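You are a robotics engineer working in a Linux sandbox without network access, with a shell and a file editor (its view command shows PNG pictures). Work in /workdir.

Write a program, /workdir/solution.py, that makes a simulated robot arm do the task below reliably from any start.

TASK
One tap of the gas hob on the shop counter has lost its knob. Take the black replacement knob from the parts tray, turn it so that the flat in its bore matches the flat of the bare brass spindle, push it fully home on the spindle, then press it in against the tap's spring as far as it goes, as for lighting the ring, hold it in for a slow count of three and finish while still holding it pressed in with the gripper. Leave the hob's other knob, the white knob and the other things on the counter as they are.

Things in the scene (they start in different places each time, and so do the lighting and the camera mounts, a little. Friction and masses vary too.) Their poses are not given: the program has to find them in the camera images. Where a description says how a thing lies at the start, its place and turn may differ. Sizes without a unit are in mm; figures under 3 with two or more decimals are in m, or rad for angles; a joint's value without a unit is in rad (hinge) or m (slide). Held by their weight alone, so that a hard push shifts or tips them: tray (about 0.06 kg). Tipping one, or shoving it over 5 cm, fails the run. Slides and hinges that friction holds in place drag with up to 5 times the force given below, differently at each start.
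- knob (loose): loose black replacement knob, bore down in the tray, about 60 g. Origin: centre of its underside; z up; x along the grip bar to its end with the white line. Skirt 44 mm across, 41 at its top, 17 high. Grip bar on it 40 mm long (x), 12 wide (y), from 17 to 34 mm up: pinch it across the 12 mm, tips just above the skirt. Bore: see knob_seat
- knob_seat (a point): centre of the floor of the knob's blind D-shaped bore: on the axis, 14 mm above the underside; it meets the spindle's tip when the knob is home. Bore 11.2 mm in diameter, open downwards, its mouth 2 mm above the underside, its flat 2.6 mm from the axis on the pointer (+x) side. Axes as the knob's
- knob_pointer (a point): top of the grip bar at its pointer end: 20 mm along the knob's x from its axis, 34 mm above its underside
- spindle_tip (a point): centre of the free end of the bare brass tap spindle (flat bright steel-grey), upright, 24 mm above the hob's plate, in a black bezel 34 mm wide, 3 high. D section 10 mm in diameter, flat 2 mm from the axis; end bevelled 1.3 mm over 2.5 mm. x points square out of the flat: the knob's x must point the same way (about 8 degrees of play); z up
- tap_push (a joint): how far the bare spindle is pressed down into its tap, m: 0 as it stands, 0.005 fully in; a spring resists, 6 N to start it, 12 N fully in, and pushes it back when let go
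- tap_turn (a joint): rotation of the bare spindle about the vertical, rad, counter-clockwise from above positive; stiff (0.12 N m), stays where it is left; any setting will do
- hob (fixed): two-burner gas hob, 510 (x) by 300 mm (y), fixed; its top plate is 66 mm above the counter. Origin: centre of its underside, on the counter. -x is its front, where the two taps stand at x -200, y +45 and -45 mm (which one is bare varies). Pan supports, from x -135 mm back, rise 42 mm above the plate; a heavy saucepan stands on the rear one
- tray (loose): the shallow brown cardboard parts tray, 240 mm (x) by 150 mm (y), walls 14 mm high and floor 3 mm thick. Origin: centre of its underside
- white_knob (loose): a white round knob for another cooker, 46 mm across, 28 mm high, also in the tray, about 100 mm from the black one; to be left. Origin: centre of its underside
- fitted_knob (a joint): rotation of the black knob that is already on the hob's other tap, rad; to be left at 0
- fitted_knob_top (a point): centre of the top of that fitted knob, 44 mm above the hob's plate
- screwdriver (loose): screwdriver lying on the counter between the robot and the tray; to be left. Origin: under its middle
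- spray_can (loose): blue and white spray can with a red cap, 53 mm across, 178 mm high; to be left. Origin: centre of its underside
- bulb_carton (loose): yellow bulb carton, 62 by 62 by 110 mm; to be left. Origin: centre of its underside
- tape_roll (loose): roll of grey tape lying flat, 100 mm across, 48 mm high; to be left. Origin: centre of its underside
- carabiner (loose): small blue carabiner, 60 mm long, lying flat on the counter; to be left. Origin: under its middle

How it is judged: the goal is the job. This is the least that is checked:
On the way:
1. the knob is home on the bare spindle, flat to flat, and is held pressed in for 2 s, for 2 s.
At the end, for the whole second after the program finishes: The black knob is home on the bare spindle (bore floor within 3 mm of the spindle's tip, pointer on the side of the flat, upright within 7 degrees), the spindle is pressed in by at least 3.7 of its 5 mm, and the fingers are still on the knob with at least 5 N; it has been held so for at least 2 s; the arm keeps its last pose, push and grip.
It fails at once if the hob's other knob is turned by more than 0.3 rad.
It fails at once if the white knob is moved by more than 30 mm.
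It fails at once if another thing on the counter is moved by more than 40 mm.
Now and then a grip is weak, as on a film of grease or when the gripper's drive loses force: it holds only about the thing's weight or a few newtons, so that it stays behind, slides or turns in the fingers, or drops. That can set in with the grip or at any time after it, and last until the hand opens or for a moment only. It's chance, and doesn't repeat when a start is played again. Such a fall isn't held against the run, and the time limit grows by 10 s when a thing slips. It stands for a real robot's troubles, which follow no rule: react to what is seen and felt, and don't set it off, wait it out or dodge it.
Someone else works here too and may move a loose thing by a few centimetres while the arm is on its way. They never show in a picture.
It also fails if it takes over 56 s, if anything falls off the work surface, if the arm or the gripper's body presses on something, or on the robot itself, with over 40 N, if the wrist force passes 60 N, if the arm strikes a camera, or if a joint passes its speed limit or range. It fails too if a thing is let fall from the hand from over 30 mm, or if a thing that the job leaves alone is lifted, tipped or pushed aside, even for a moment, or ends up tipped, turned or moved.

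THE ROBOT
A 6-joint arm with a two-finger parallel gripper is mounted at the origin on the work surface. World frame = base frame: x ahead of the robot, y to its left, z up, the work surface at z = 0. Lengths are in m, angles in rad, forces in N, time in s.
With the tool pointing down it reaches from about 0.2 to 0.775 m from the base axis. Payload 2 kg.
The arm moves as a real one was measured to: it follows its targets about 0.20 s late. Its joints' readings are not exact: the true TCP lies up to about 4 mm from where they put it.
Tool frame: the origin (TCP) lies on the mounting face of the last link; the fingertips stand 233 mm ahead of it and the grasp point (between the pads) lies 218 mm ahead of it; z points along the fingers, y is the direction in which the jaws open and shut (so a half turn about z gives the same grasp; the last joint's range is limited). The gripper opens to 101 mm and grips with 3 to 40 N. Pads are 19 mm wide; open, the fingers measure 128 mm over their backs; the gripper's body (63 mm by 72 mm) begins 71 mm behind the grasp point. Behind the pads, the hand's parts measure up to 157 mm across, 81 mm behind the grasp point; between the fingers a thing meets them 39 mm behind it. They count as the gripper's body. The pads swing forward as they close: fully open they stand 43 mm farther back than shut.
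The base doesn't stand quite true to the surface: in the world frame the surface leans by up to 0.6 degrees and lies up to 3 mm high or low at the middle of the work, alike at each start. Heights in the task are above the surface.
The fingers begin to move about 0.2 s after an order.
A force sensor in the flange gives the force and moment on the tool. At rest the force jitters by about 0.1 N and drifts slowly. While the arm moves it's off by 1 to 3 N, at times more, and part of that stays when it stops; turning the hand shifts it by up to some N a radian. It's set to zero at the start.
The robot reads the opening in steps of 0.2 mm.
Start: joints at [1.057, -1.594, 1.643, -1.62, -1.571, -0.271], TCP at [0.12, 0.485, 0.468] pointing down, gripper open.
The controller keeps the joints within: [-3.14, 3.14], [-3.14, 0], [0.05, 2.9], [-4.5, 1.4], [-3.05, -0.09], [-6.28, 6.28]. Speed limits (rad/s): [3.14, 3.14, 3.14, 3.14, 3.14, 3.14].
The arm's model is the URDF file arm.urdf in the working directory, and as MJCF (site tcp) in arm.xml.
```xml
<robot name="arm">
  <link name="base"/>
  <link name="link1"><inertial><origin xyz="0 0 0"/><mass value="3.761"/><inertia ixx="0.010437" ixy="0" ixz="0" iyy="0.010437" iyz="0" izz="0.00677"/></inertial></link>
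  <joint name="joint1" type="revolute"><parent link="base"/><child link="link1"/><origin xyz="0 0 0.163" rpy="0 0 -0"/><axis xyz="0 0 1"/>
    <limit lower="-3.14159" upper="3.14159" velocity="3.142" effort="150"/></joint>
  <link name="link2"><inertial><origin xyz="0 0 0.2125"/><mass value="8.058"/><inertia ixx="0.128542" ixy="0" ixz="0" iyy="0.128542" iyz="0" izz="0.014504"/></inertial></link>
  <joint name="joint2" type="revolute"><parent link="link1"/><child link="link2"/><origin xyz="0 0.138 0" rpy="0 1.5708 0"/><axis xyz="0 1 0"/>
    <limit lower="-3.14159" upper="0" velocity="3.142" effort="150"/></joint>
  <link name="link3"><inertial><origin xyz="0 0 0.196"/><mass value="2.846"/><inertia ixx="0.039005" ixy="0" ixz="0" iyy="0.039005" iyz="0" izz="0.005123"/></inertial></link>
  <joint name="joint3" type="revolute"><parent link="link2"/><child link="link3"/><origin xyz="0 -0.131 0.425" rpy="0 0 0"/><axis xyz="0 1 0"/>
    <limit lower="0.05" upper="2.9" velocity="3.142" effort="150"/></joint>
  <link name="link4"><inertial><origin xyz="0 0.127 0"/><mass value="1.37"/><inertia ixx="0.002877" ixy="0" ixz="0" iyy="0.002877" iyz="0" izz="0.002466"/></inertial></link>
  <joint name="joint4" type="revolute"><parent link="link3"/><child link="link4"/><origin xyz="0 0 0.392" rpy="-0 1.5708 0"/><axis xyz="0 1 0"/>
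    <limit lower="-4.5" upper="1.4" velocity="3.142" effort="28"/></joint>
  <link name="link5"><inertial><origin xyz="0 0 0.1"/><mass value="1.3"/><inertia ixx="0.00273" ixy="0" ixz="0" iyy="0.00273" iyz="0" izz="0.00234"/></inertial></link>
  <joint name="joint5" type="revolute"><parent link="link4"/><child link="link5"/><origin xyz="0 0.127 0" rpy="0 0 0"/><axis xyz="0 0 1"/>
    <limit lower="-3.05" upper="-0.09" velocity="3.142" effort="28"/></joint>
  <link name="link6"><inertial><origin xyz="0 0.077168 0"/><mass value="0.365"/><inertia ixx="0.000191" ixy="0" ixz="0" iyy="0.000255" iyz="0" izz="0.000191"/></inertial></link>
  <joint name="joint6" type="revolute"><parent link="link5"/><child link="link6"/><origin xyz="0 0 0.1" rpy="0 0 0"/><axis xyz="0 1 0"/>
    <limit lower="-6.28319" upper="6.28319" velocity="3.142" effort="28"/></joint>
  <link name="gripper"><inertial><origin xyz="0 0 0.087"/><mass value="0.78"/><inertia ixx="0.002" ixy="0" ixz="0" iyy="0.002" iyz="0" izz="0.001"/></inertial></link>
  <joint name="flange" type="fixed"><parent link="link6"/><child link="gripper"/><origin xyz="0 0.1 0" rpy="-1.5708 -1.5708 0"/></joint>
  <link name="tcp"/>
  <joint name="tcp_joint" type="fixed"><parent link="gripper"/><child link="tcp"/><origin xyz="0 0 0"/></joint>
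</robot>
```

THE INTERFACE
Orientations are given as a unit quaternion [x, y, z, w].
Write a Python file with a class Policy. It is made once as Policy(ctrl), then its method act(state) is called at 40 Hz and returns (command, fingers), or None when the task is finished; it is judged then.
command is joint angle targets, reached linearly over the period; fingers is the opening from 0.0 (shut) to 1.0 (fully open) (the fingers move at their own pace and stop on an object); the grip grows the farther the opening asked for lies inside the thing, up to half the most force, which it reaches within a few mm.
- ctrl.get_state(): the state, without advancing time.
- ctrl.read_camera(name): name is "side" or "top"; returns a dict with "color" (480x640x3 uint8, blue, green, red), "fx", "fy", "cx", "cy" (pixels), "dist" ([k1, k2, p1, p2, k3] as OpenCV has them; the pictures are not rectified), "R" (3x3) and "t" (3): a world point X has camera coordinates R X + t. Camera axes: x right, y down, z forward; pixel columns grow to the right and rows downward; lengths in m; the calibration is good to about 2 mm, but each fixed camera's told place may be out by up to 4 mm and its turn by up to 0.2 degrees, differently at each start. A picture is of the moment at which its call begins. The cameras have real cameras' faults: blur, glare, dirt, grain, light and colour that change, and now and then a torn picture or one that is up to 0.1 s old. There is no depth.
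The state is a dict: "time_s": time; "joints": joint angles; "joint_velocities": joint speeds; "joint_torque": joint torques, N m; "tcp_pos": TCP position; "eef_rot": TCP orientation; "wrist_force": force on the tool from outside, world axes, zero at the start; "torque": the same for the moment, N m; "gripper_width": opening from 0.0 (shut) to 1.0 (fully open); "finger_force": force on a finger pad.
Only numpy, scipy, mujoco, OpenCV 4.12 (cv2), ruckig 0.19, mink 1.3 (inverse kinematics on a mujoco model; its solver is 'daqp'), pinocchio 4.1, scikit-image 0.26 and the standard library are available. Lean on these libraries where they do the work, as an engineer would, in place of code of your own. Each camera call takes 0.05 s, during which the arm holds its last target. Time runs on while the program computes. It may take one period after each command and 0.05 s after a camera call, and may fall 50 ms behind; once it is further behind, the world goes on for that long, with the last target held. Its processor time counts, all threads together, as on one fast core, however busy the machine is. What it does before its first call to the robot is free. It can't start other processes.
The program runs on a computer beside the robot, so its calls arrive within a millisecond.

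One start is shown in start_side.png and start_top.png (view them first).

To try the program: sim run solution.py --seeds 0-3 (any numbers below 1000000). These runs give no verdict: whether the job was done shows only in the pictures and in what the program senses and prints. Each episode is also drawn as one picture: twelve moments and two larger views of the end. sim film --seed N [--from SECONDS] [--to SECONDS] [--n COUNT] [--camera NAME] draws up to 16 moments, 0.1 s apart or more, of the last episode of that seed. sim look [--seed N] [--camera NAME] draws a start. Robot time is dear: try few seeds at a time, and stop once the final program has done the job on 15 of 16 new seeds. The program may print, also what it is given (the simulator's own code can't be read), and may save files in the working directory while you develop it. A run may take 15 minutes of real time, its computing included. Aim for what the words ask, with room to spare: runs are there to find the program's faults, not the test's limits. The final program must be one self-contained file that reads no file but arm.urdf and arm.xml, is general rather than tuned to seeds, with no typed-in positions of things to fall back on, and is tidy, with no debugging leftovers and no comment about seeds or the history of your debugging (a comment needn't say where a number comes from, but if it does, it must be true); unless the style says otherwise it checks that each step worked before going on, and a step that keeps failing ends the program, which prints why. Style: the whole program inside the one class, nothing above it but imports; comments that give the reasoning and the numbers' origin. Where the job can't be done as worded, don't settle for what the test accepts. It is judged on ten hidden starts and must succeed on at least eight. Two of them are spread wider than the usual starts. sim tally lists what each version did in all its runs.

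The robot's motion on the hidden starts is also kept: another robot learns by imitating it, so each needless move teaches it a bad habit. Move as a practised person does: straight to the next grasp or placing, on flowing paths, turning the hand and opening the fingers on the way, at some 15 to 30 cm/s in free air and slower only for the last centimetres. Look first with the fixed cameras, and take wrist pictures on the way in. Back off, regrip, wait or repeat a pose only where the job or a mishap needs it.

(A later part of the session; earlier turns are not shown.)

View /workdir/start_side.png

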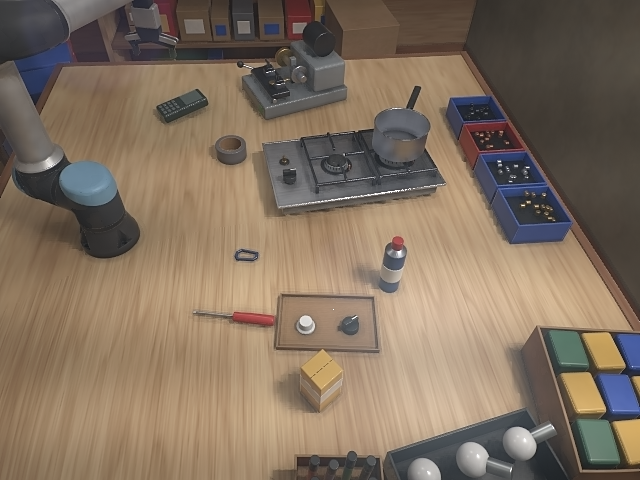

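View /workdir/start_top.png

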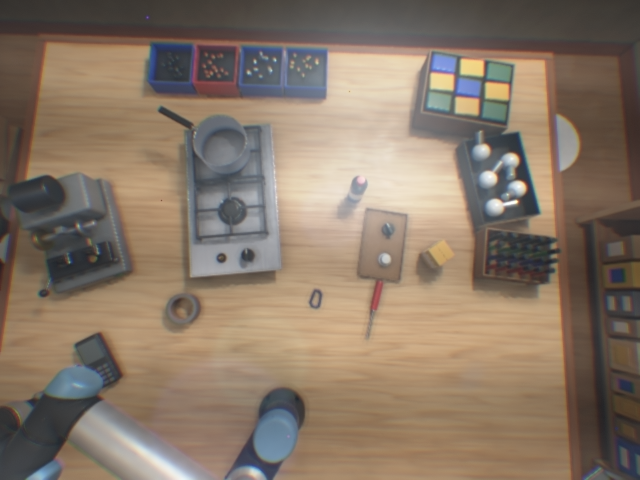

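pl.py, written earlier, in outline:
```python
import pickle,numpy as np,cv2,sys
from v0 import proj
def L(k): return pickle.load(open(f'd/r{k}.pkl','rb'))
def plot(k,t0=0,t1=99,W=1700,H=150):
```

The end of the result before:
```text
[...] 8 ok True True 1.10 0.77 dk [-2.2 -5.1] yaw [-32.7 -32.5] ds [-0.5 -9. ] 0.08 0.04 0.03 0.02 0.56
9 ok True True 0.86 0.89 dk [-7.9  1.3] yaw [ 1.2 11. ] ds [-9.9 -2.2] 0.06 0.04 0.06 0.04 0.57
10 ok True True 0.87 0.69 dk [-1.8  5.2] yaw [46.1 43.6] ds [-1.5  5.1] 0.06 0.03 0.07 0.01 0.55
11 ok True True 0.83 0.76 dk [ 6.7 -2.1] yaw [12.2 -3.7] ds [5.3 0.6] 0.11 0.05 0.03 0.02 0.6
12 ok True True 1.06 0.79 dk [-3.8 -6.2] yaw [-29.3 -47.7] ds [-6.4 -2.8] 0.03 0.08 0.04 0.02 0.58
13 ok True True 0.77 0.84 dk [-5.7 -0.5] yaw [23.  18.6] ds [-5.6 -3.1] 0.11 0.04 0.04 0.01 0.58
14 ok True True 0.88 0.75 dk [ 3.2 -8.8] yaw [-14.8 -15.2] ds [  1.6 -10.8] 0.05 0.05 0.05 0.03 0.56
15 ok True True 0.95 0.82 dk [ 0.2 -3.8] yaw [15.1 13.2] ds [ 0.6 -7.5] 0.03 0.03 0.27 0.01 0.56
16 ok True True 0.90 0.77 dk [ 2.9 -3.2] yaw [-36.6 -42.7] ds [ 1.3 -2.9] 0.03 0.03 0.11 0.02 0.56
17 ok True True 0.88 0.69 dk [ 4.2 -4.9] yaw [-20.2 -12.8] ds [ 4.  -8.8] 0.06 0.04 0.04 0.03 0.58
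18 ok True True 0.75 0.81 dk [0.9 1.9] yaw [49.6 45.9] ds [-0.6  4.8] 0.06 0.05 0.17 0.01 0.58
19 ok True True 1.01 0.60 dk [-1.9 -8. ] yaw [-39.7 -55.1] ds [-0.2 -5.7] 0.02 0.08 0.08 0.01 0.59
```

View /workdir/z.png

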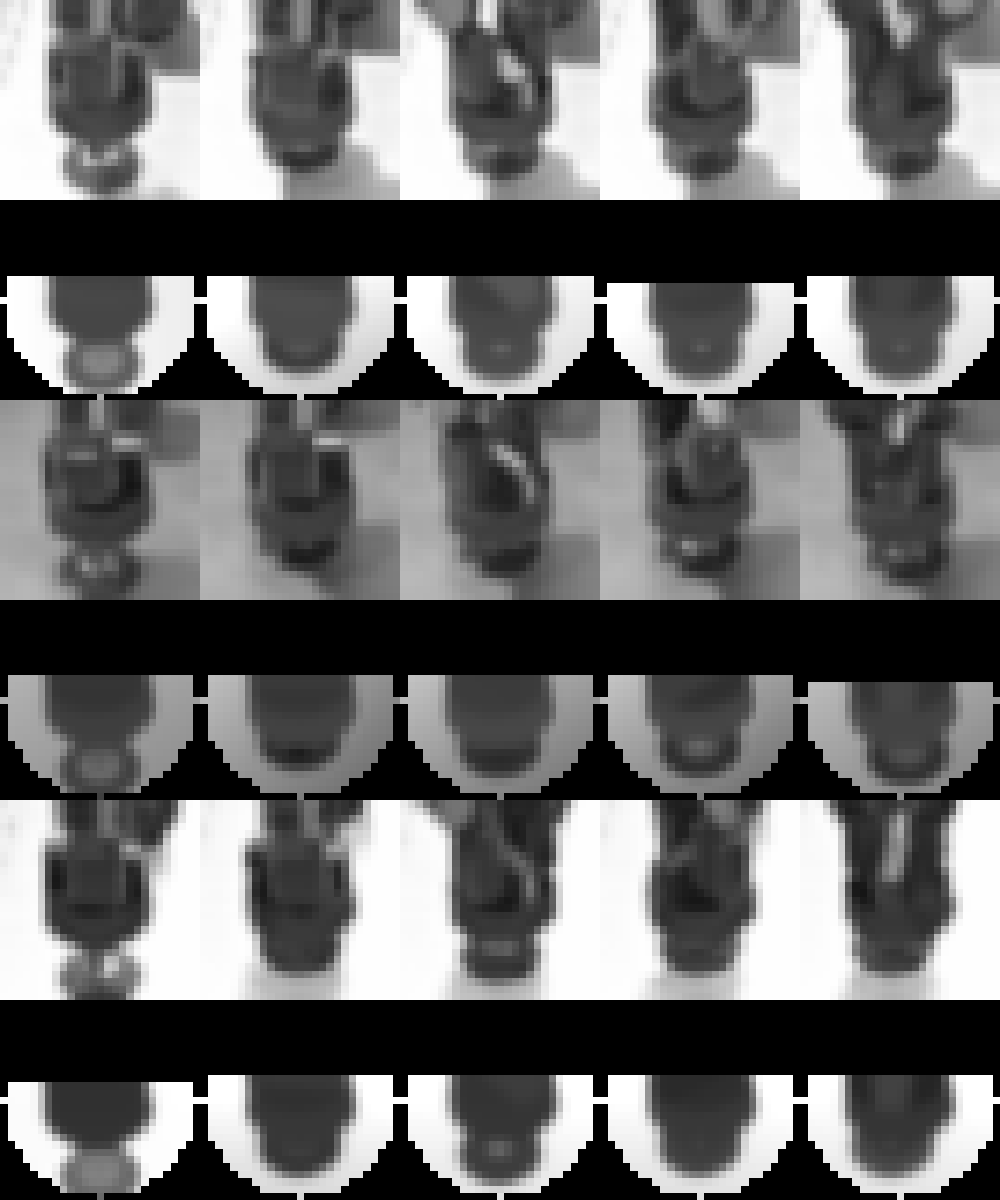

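```bash
cd /workdir; cat > exp2.py <<'E'
    def job(s):
        cams=[s.picture(n,3) for n in('side','top')]
        tap,other,_=s.find_tap(cams); k,_=s.find_knob(cams,other)
        xy=(k[0][0][:2]+k[1][0][:2])/2; yaw=k[0][0][3]; sp=(tap[0][0][:2]+tap[1][0][:2])/2
        d=other-sp; d=d*np.sign(d[1]); hob=np.arctan2(-d[0],d[1]); tp=tap[0][0]
        s.notes.update(tap=tap,k=k,other=other,hob=hob)
        s.go_level(xy,yaw); s.fingers=.33
        yield
        while s.level_left>.9: yield
        s.go_height(.022,.15); yield from s.arrive(.2)
        s.fingers=0; yield from s.wait(.7)
        print('grip',s.state['gripper_width']*101,s.state['finger_force'])
        s.go_height(.16); yield from s.wait(.5)
        s.go_level(sp,hob+.5); yield
        while s.level_left>.2: yield
        zt=.105; s.go_height(zt+.018); yield from s.arrive()
        A=[];B=[]; u=lambda a:np.array([np.cos(a),np.sin(a)])
        for a in(.5,-.4,-1.3):
            s.go_level(sp,hob+a); yield from s.arrive(.45)
            m=s.measured(); f=s.fit_held(s.picture('side',2),np.r_[tp[:2],.088+m[2]-zt,m[3]],tp,other)
            e=f[0][:2]-tp[:2]-m[:2]; A.append(np.c_[u(m[3]),-np.eye(2)]); B.append(e); yield
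        x=np.linalg.lstsq(np.vstack(A),np.hstack(B),rcond=None)[0]; dd=x[0]; c=x[1:]
        print('d %.1f'%(dd*1e3),'c-sp',((c-sp)*1e3).round(1),'res',((np.vstack(A)@x-np.hstack(B))*1e3).round(1))
        a=hob-1.3; dd-=.0007; c0=c.copy()
        s.go_level(c-dd*u(a),a); s.go_height(zt+.004,.04); yield from s.arrive(.4)
        f0=s.state['wrist_force'][2]; t0=s.state['torque'].copy()
        s.go_height(.088,.008)
        while s.state['wrist_force'][2]-f0<4 and s.height_left>0: yield
        z=s.measured()[2]; print('touch %.1f'%(z*1e3))
        s.go_height(z-.002); yield from s.arrive(.3)
        low=0; zz=z-.002
        while a<hob+4.9:
            T=s.state['torque']-t0; F=np.array([-T[1],T[0]])/.255; n=np.linalg.norm(F)
            c=c+F/(n+1e-9)*max(n-1,0)*.0004*s.DT
            fz=s.state['wrist_force'][2]-f0
            if fz<4.5: zz-=.005*s.DT
            else: a+=.5*s.DT
            s.go_level(c-dd*u(a),a); s.go_height(zz); yield
            if s.measured()[2]<z-.006: print('in at %.0f'%np.degrees(a-hob),'c-c0',((c-c0)*1e3).round(1),'d',dd); break
        else: return
        while s.state['wrist_force'][2]-f0<17 and zz>z-.022:
            T=s.state['torque']-t0; F=np.array([-T[1],T[0]])/.255; n=np.linalg.norm(F)
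            c=c+F/(n+1e-9)*max(n-.5,0)*.0004*s.DT; zz-=.004*s.DT
            s.go_level(c-dd*u(a),a); s.go_height(zz); yield
        print('bottom %.1f'%(s.measured()[2]*1e3),'c-c0',((c-c0)*1e3).round(1)); s.go_height(s.measured()[2]); yield from s.wait(1); s.picture('side',2)
E
cat solution.py dev_tail.py exp2.py > dev.py; sim run dev.py --seeds 0-3; python -c "
from pl import *
cv2.imwrite('z.png',np.vstack([np.hstack([plot(k+j,12,99,1000,110) for j in(0,1)]) for k in(3,5)]))"
```

View /workdir/z.png

```text
seed 0: ran (21.27 s, 0.57 s of it while the program computed)
  peaks (forces smoothed over 0.04 s; joint_speed as a share of its limit): {'wrist_N': 22.52, 'joint_speed': 0.45}
  printed:
    grip 10.969722222222222 18.807982206344604
    d -0.4 c-sp [-1.6  2.4] res [-0.  -0.   0.   0.1  0.  -0.1]
    touch 103.2
    in at -55 c-c0 [0.  0.2] d -0.0011325580007811734
    bottom 88.4 c-c0 [-0.5  0.5]
    log 3
seed 1: ran (22.52 s, 0.54 s of it while the program computed)
  peaks (forces smoothed over 0.04 s; joint_speed as a share of its limit): {'wrist_N': 21.94, 'joint_speed': 0.46}
  printed:
    grip 10.969722222222222 18.31031709909439
    d 2.3 c-sp [0.2 2.9] res [-0.  -0.1  0.2  0.1 -0.2  0. ]
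    touch 105.0
    in at -36 c-c0 [ 0.1 -0.8] d 0.0015896370579232414
    bottom 88.3 c-c0 [-0.3 -0.4]
    log 4
seed 2: ran (23.62 s, 0.57 s of it while the program computed)
  peaks (forces smoothed over 0.04 s; joint_speed as a share of its limit): {'wrist_N': 21.21, 'joint_speed': 0.46}
  printed:
    grip 10.969722222222222 18.932627141475677
    d -3.7 c-sp [-5.1  1. ] res [ 0.  -0.1 -0.   0.1 -0.  -0. ]
    touch 103.2
    in at -19 c-c0 [0.1 1.2] d -0.004413181752791156
    bottom 87.8 c-c0 [-0.5  1.4]
    log 6
seed 3: ran (23.37 s, 0.53 s of it while the program computed)
  peaks (forces smoothed over 0.04 s; joint_speed as a share of its limit): {'wrist_N': 21.91, 'joint_speed': 0.45}
  printed:
    grip 10.969722222222222 18.901014626026154
    d 2.0 c-sp [-2.  7.] res [ 0.2 -0.2 -0.2  0.4 -0.  -0.2]
    touch 103.6
    in at -26 c-c0 [-0.5  1.2] d 0.0012545350672929219
    bottom 88.0 c-c0 [-1.2  1.4]
    log 5
seed 0 drawn, picture: /workdir/pics/film_27_0.png
seed 1 drawn, picture: /workdir/pics/film_27_1.png
seed 2 drawn, picture: /workdir/pics/film_27_2.png
seed 3 drawn, picture: /workdir/pics/film_27_3.png
4 run
```

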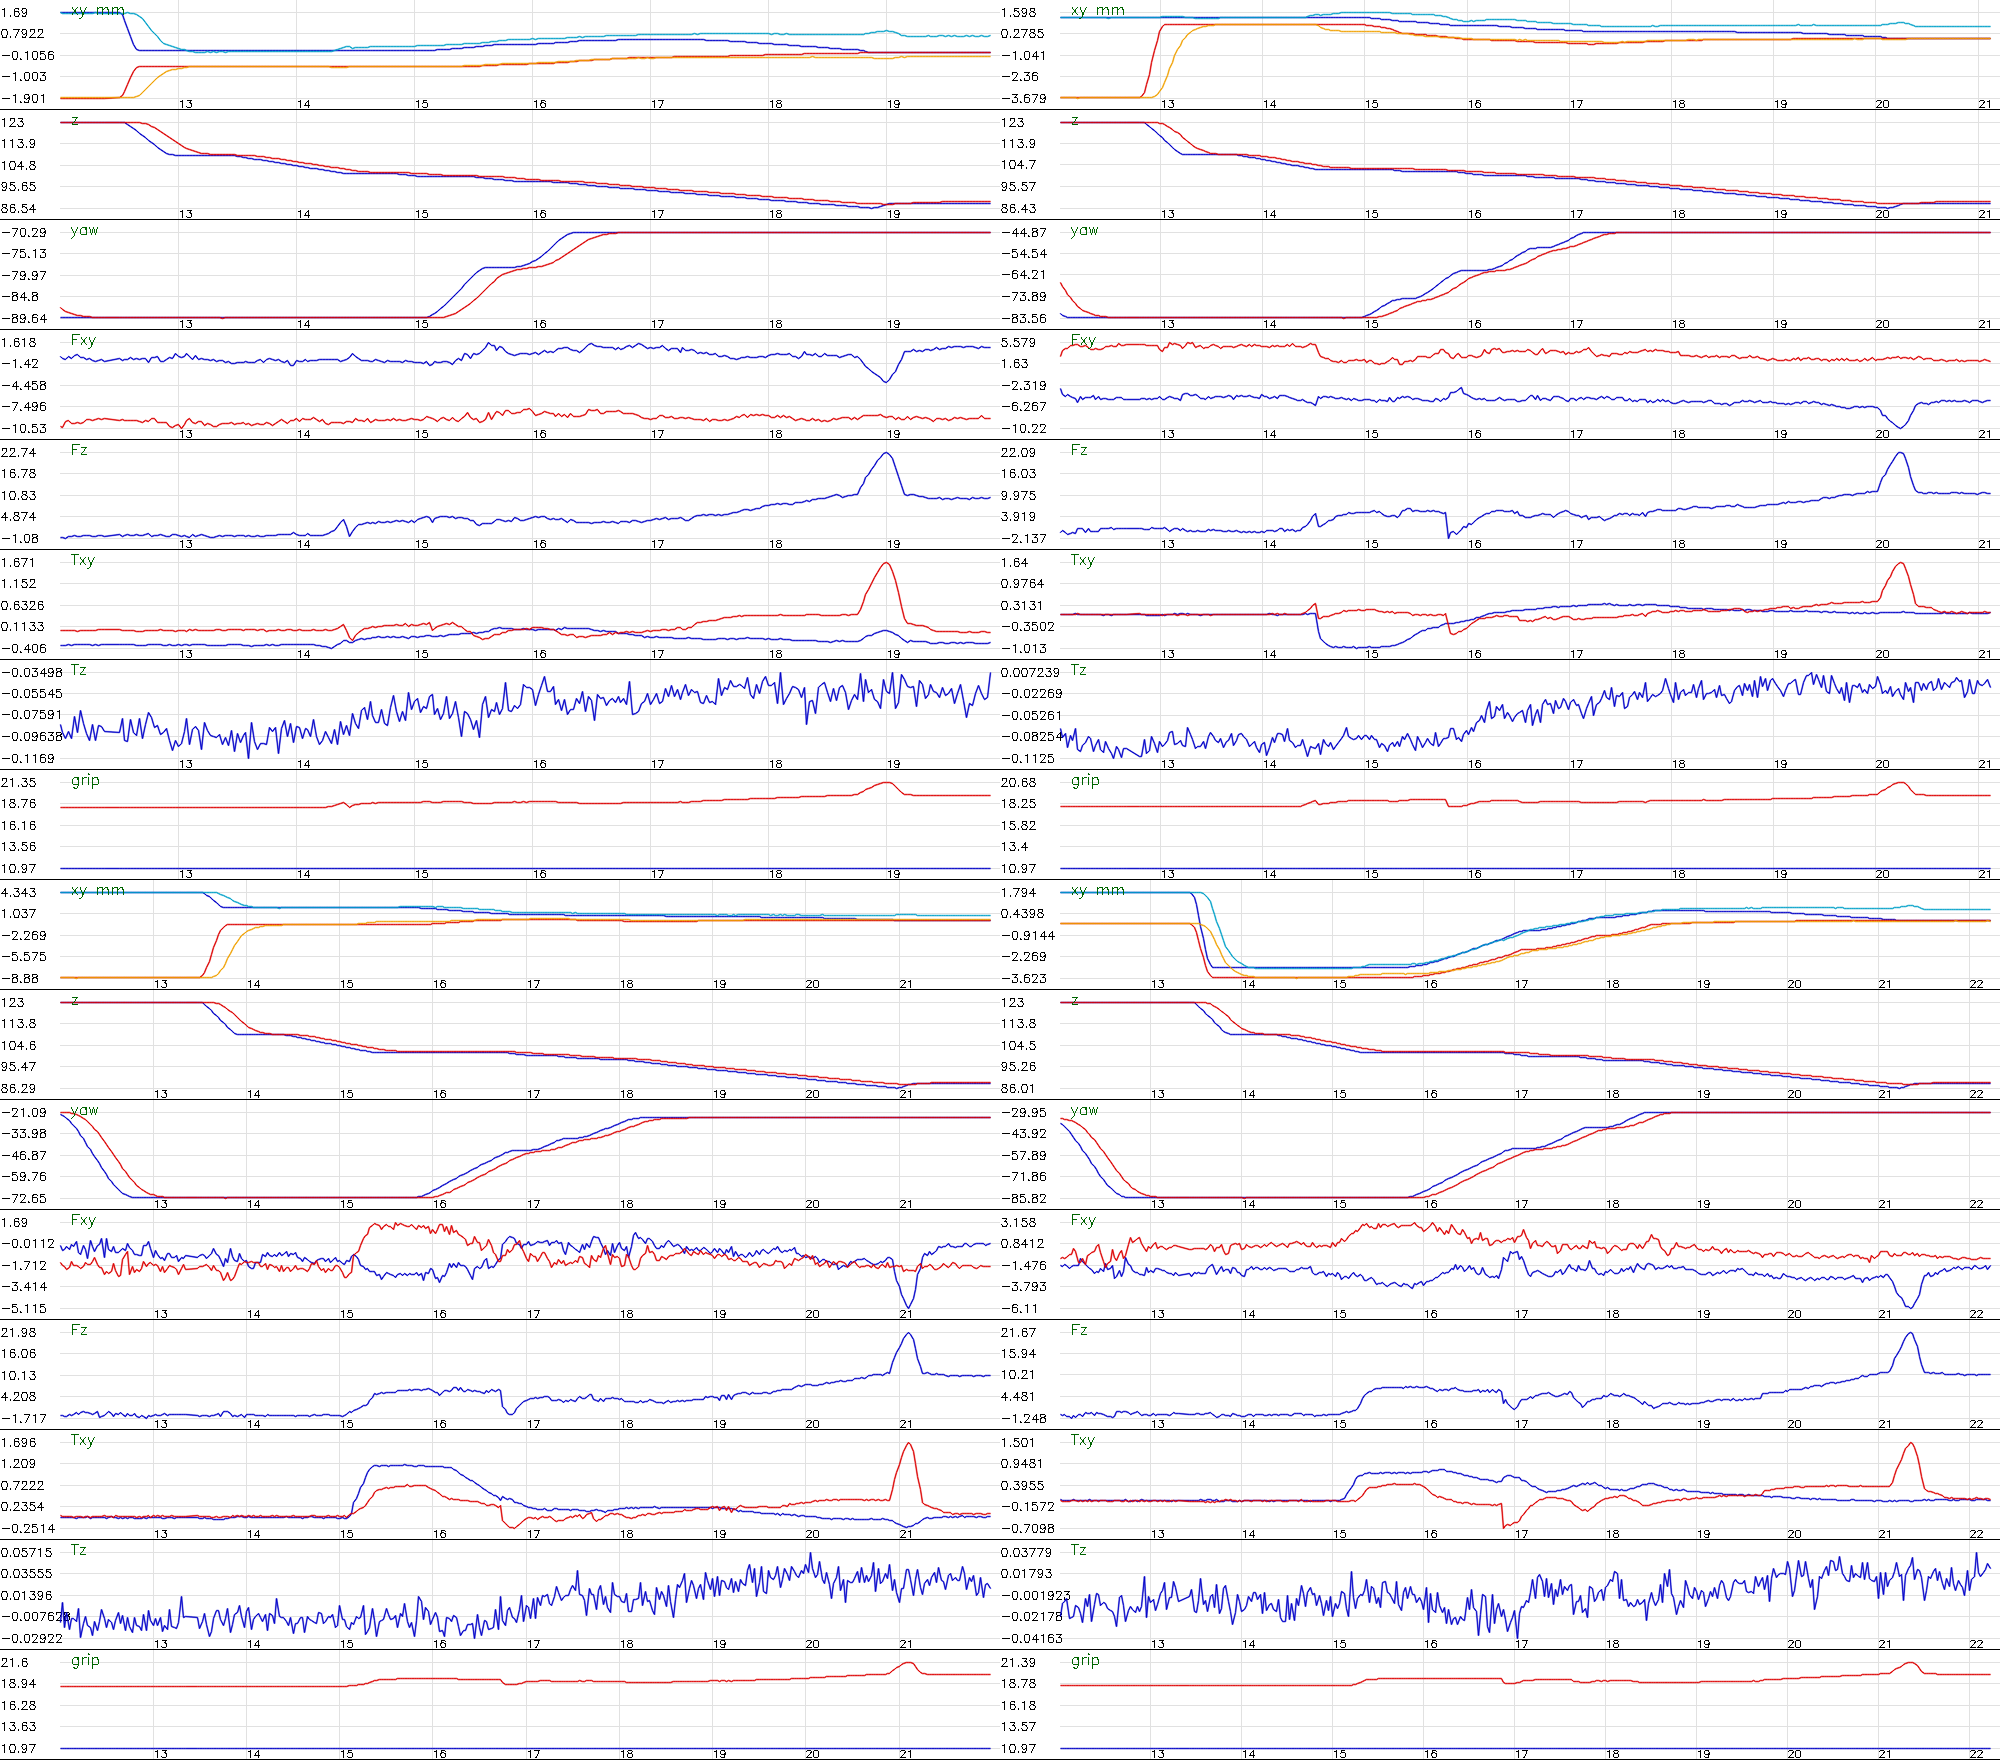

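```bash
cd /workdir; sed -e 's/hob+.5); yield/hob); yield/; s/for a in(.5,-.4,-1.3)/for a in(0,1.5)/; s/a=hob-1.3/a=hob+1.5/; s/while a<hob+4.9/while a>hob-4.7/; s/a+=.5\*s.DT/a-=.5*s.DT/' exp2.py > exp3.py; cat >> exp3.py <<'E'
        s.go_height(s.measured()[2]+.006); yield from s.wait(.5)
        b=a
        for tgt in(a-.5,a+.5):
            while abs(b-tgt)>.01:
                b+=np.sign(tgt-b)*.4*s.DT; s.go_level(c-dd*u(b),b); yield
        yield from s.wait(.5)
E
cat solution.py dev_tail.py exp3.py > dev.py; sim run dev.py --seeds 0-1; python -c "
from pl import *
cv2.imwrite('z.png',np.hstack([plot(7+j,11,99,1000,160) for j in(0,1)]))"
```

View /workdir/z.png

```text
seed 0: ran (27.0 s, 0.53 s of it while the program computed)
  peaks (forces smoothed over 0.04 s; joint_speed as a share of its limit): {'wrist_N': 21.91, 'joint_speed': 0.47}
  printed:
    grip 10.969722222222222 18.80546808242798
    d -0.7 c-sp [-1.8  2.5] res [-0.1 -0.   0.1  0. ]
    touch 105.3
    in at 7 c-c0 [0.3 0.6] d -0.001431252436767583
    bottom 88.4 c-c0 [-0.4  0.5]
    log 8
seed 1: ran (26.47 s, 0.55 s of it while the program computed)
  peaks (forces smoothed over 0.04 s; joint_speed as a share of its limit): {'wrist_N': 21.68, 'joint_speed': 0.47}
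  printed:
    grip 10.969722222222222 18.32924097776413
    d 2.1 c-sp [0.1 2.9] res [ 0.1  0.1 -0.1 -0.1]
    touch 103.6
    in at 26 c-c0 [0. 0.] d 0.0013847336307071145
    bottom 88.4 c-c0 [-0.5 -0.3]
    log 7
seed 0 drawn, picture: /workdir/pics/film_29_0.png
seed 1 drawn, picture: /workdir/pics/film_29_1.png
2 run
```

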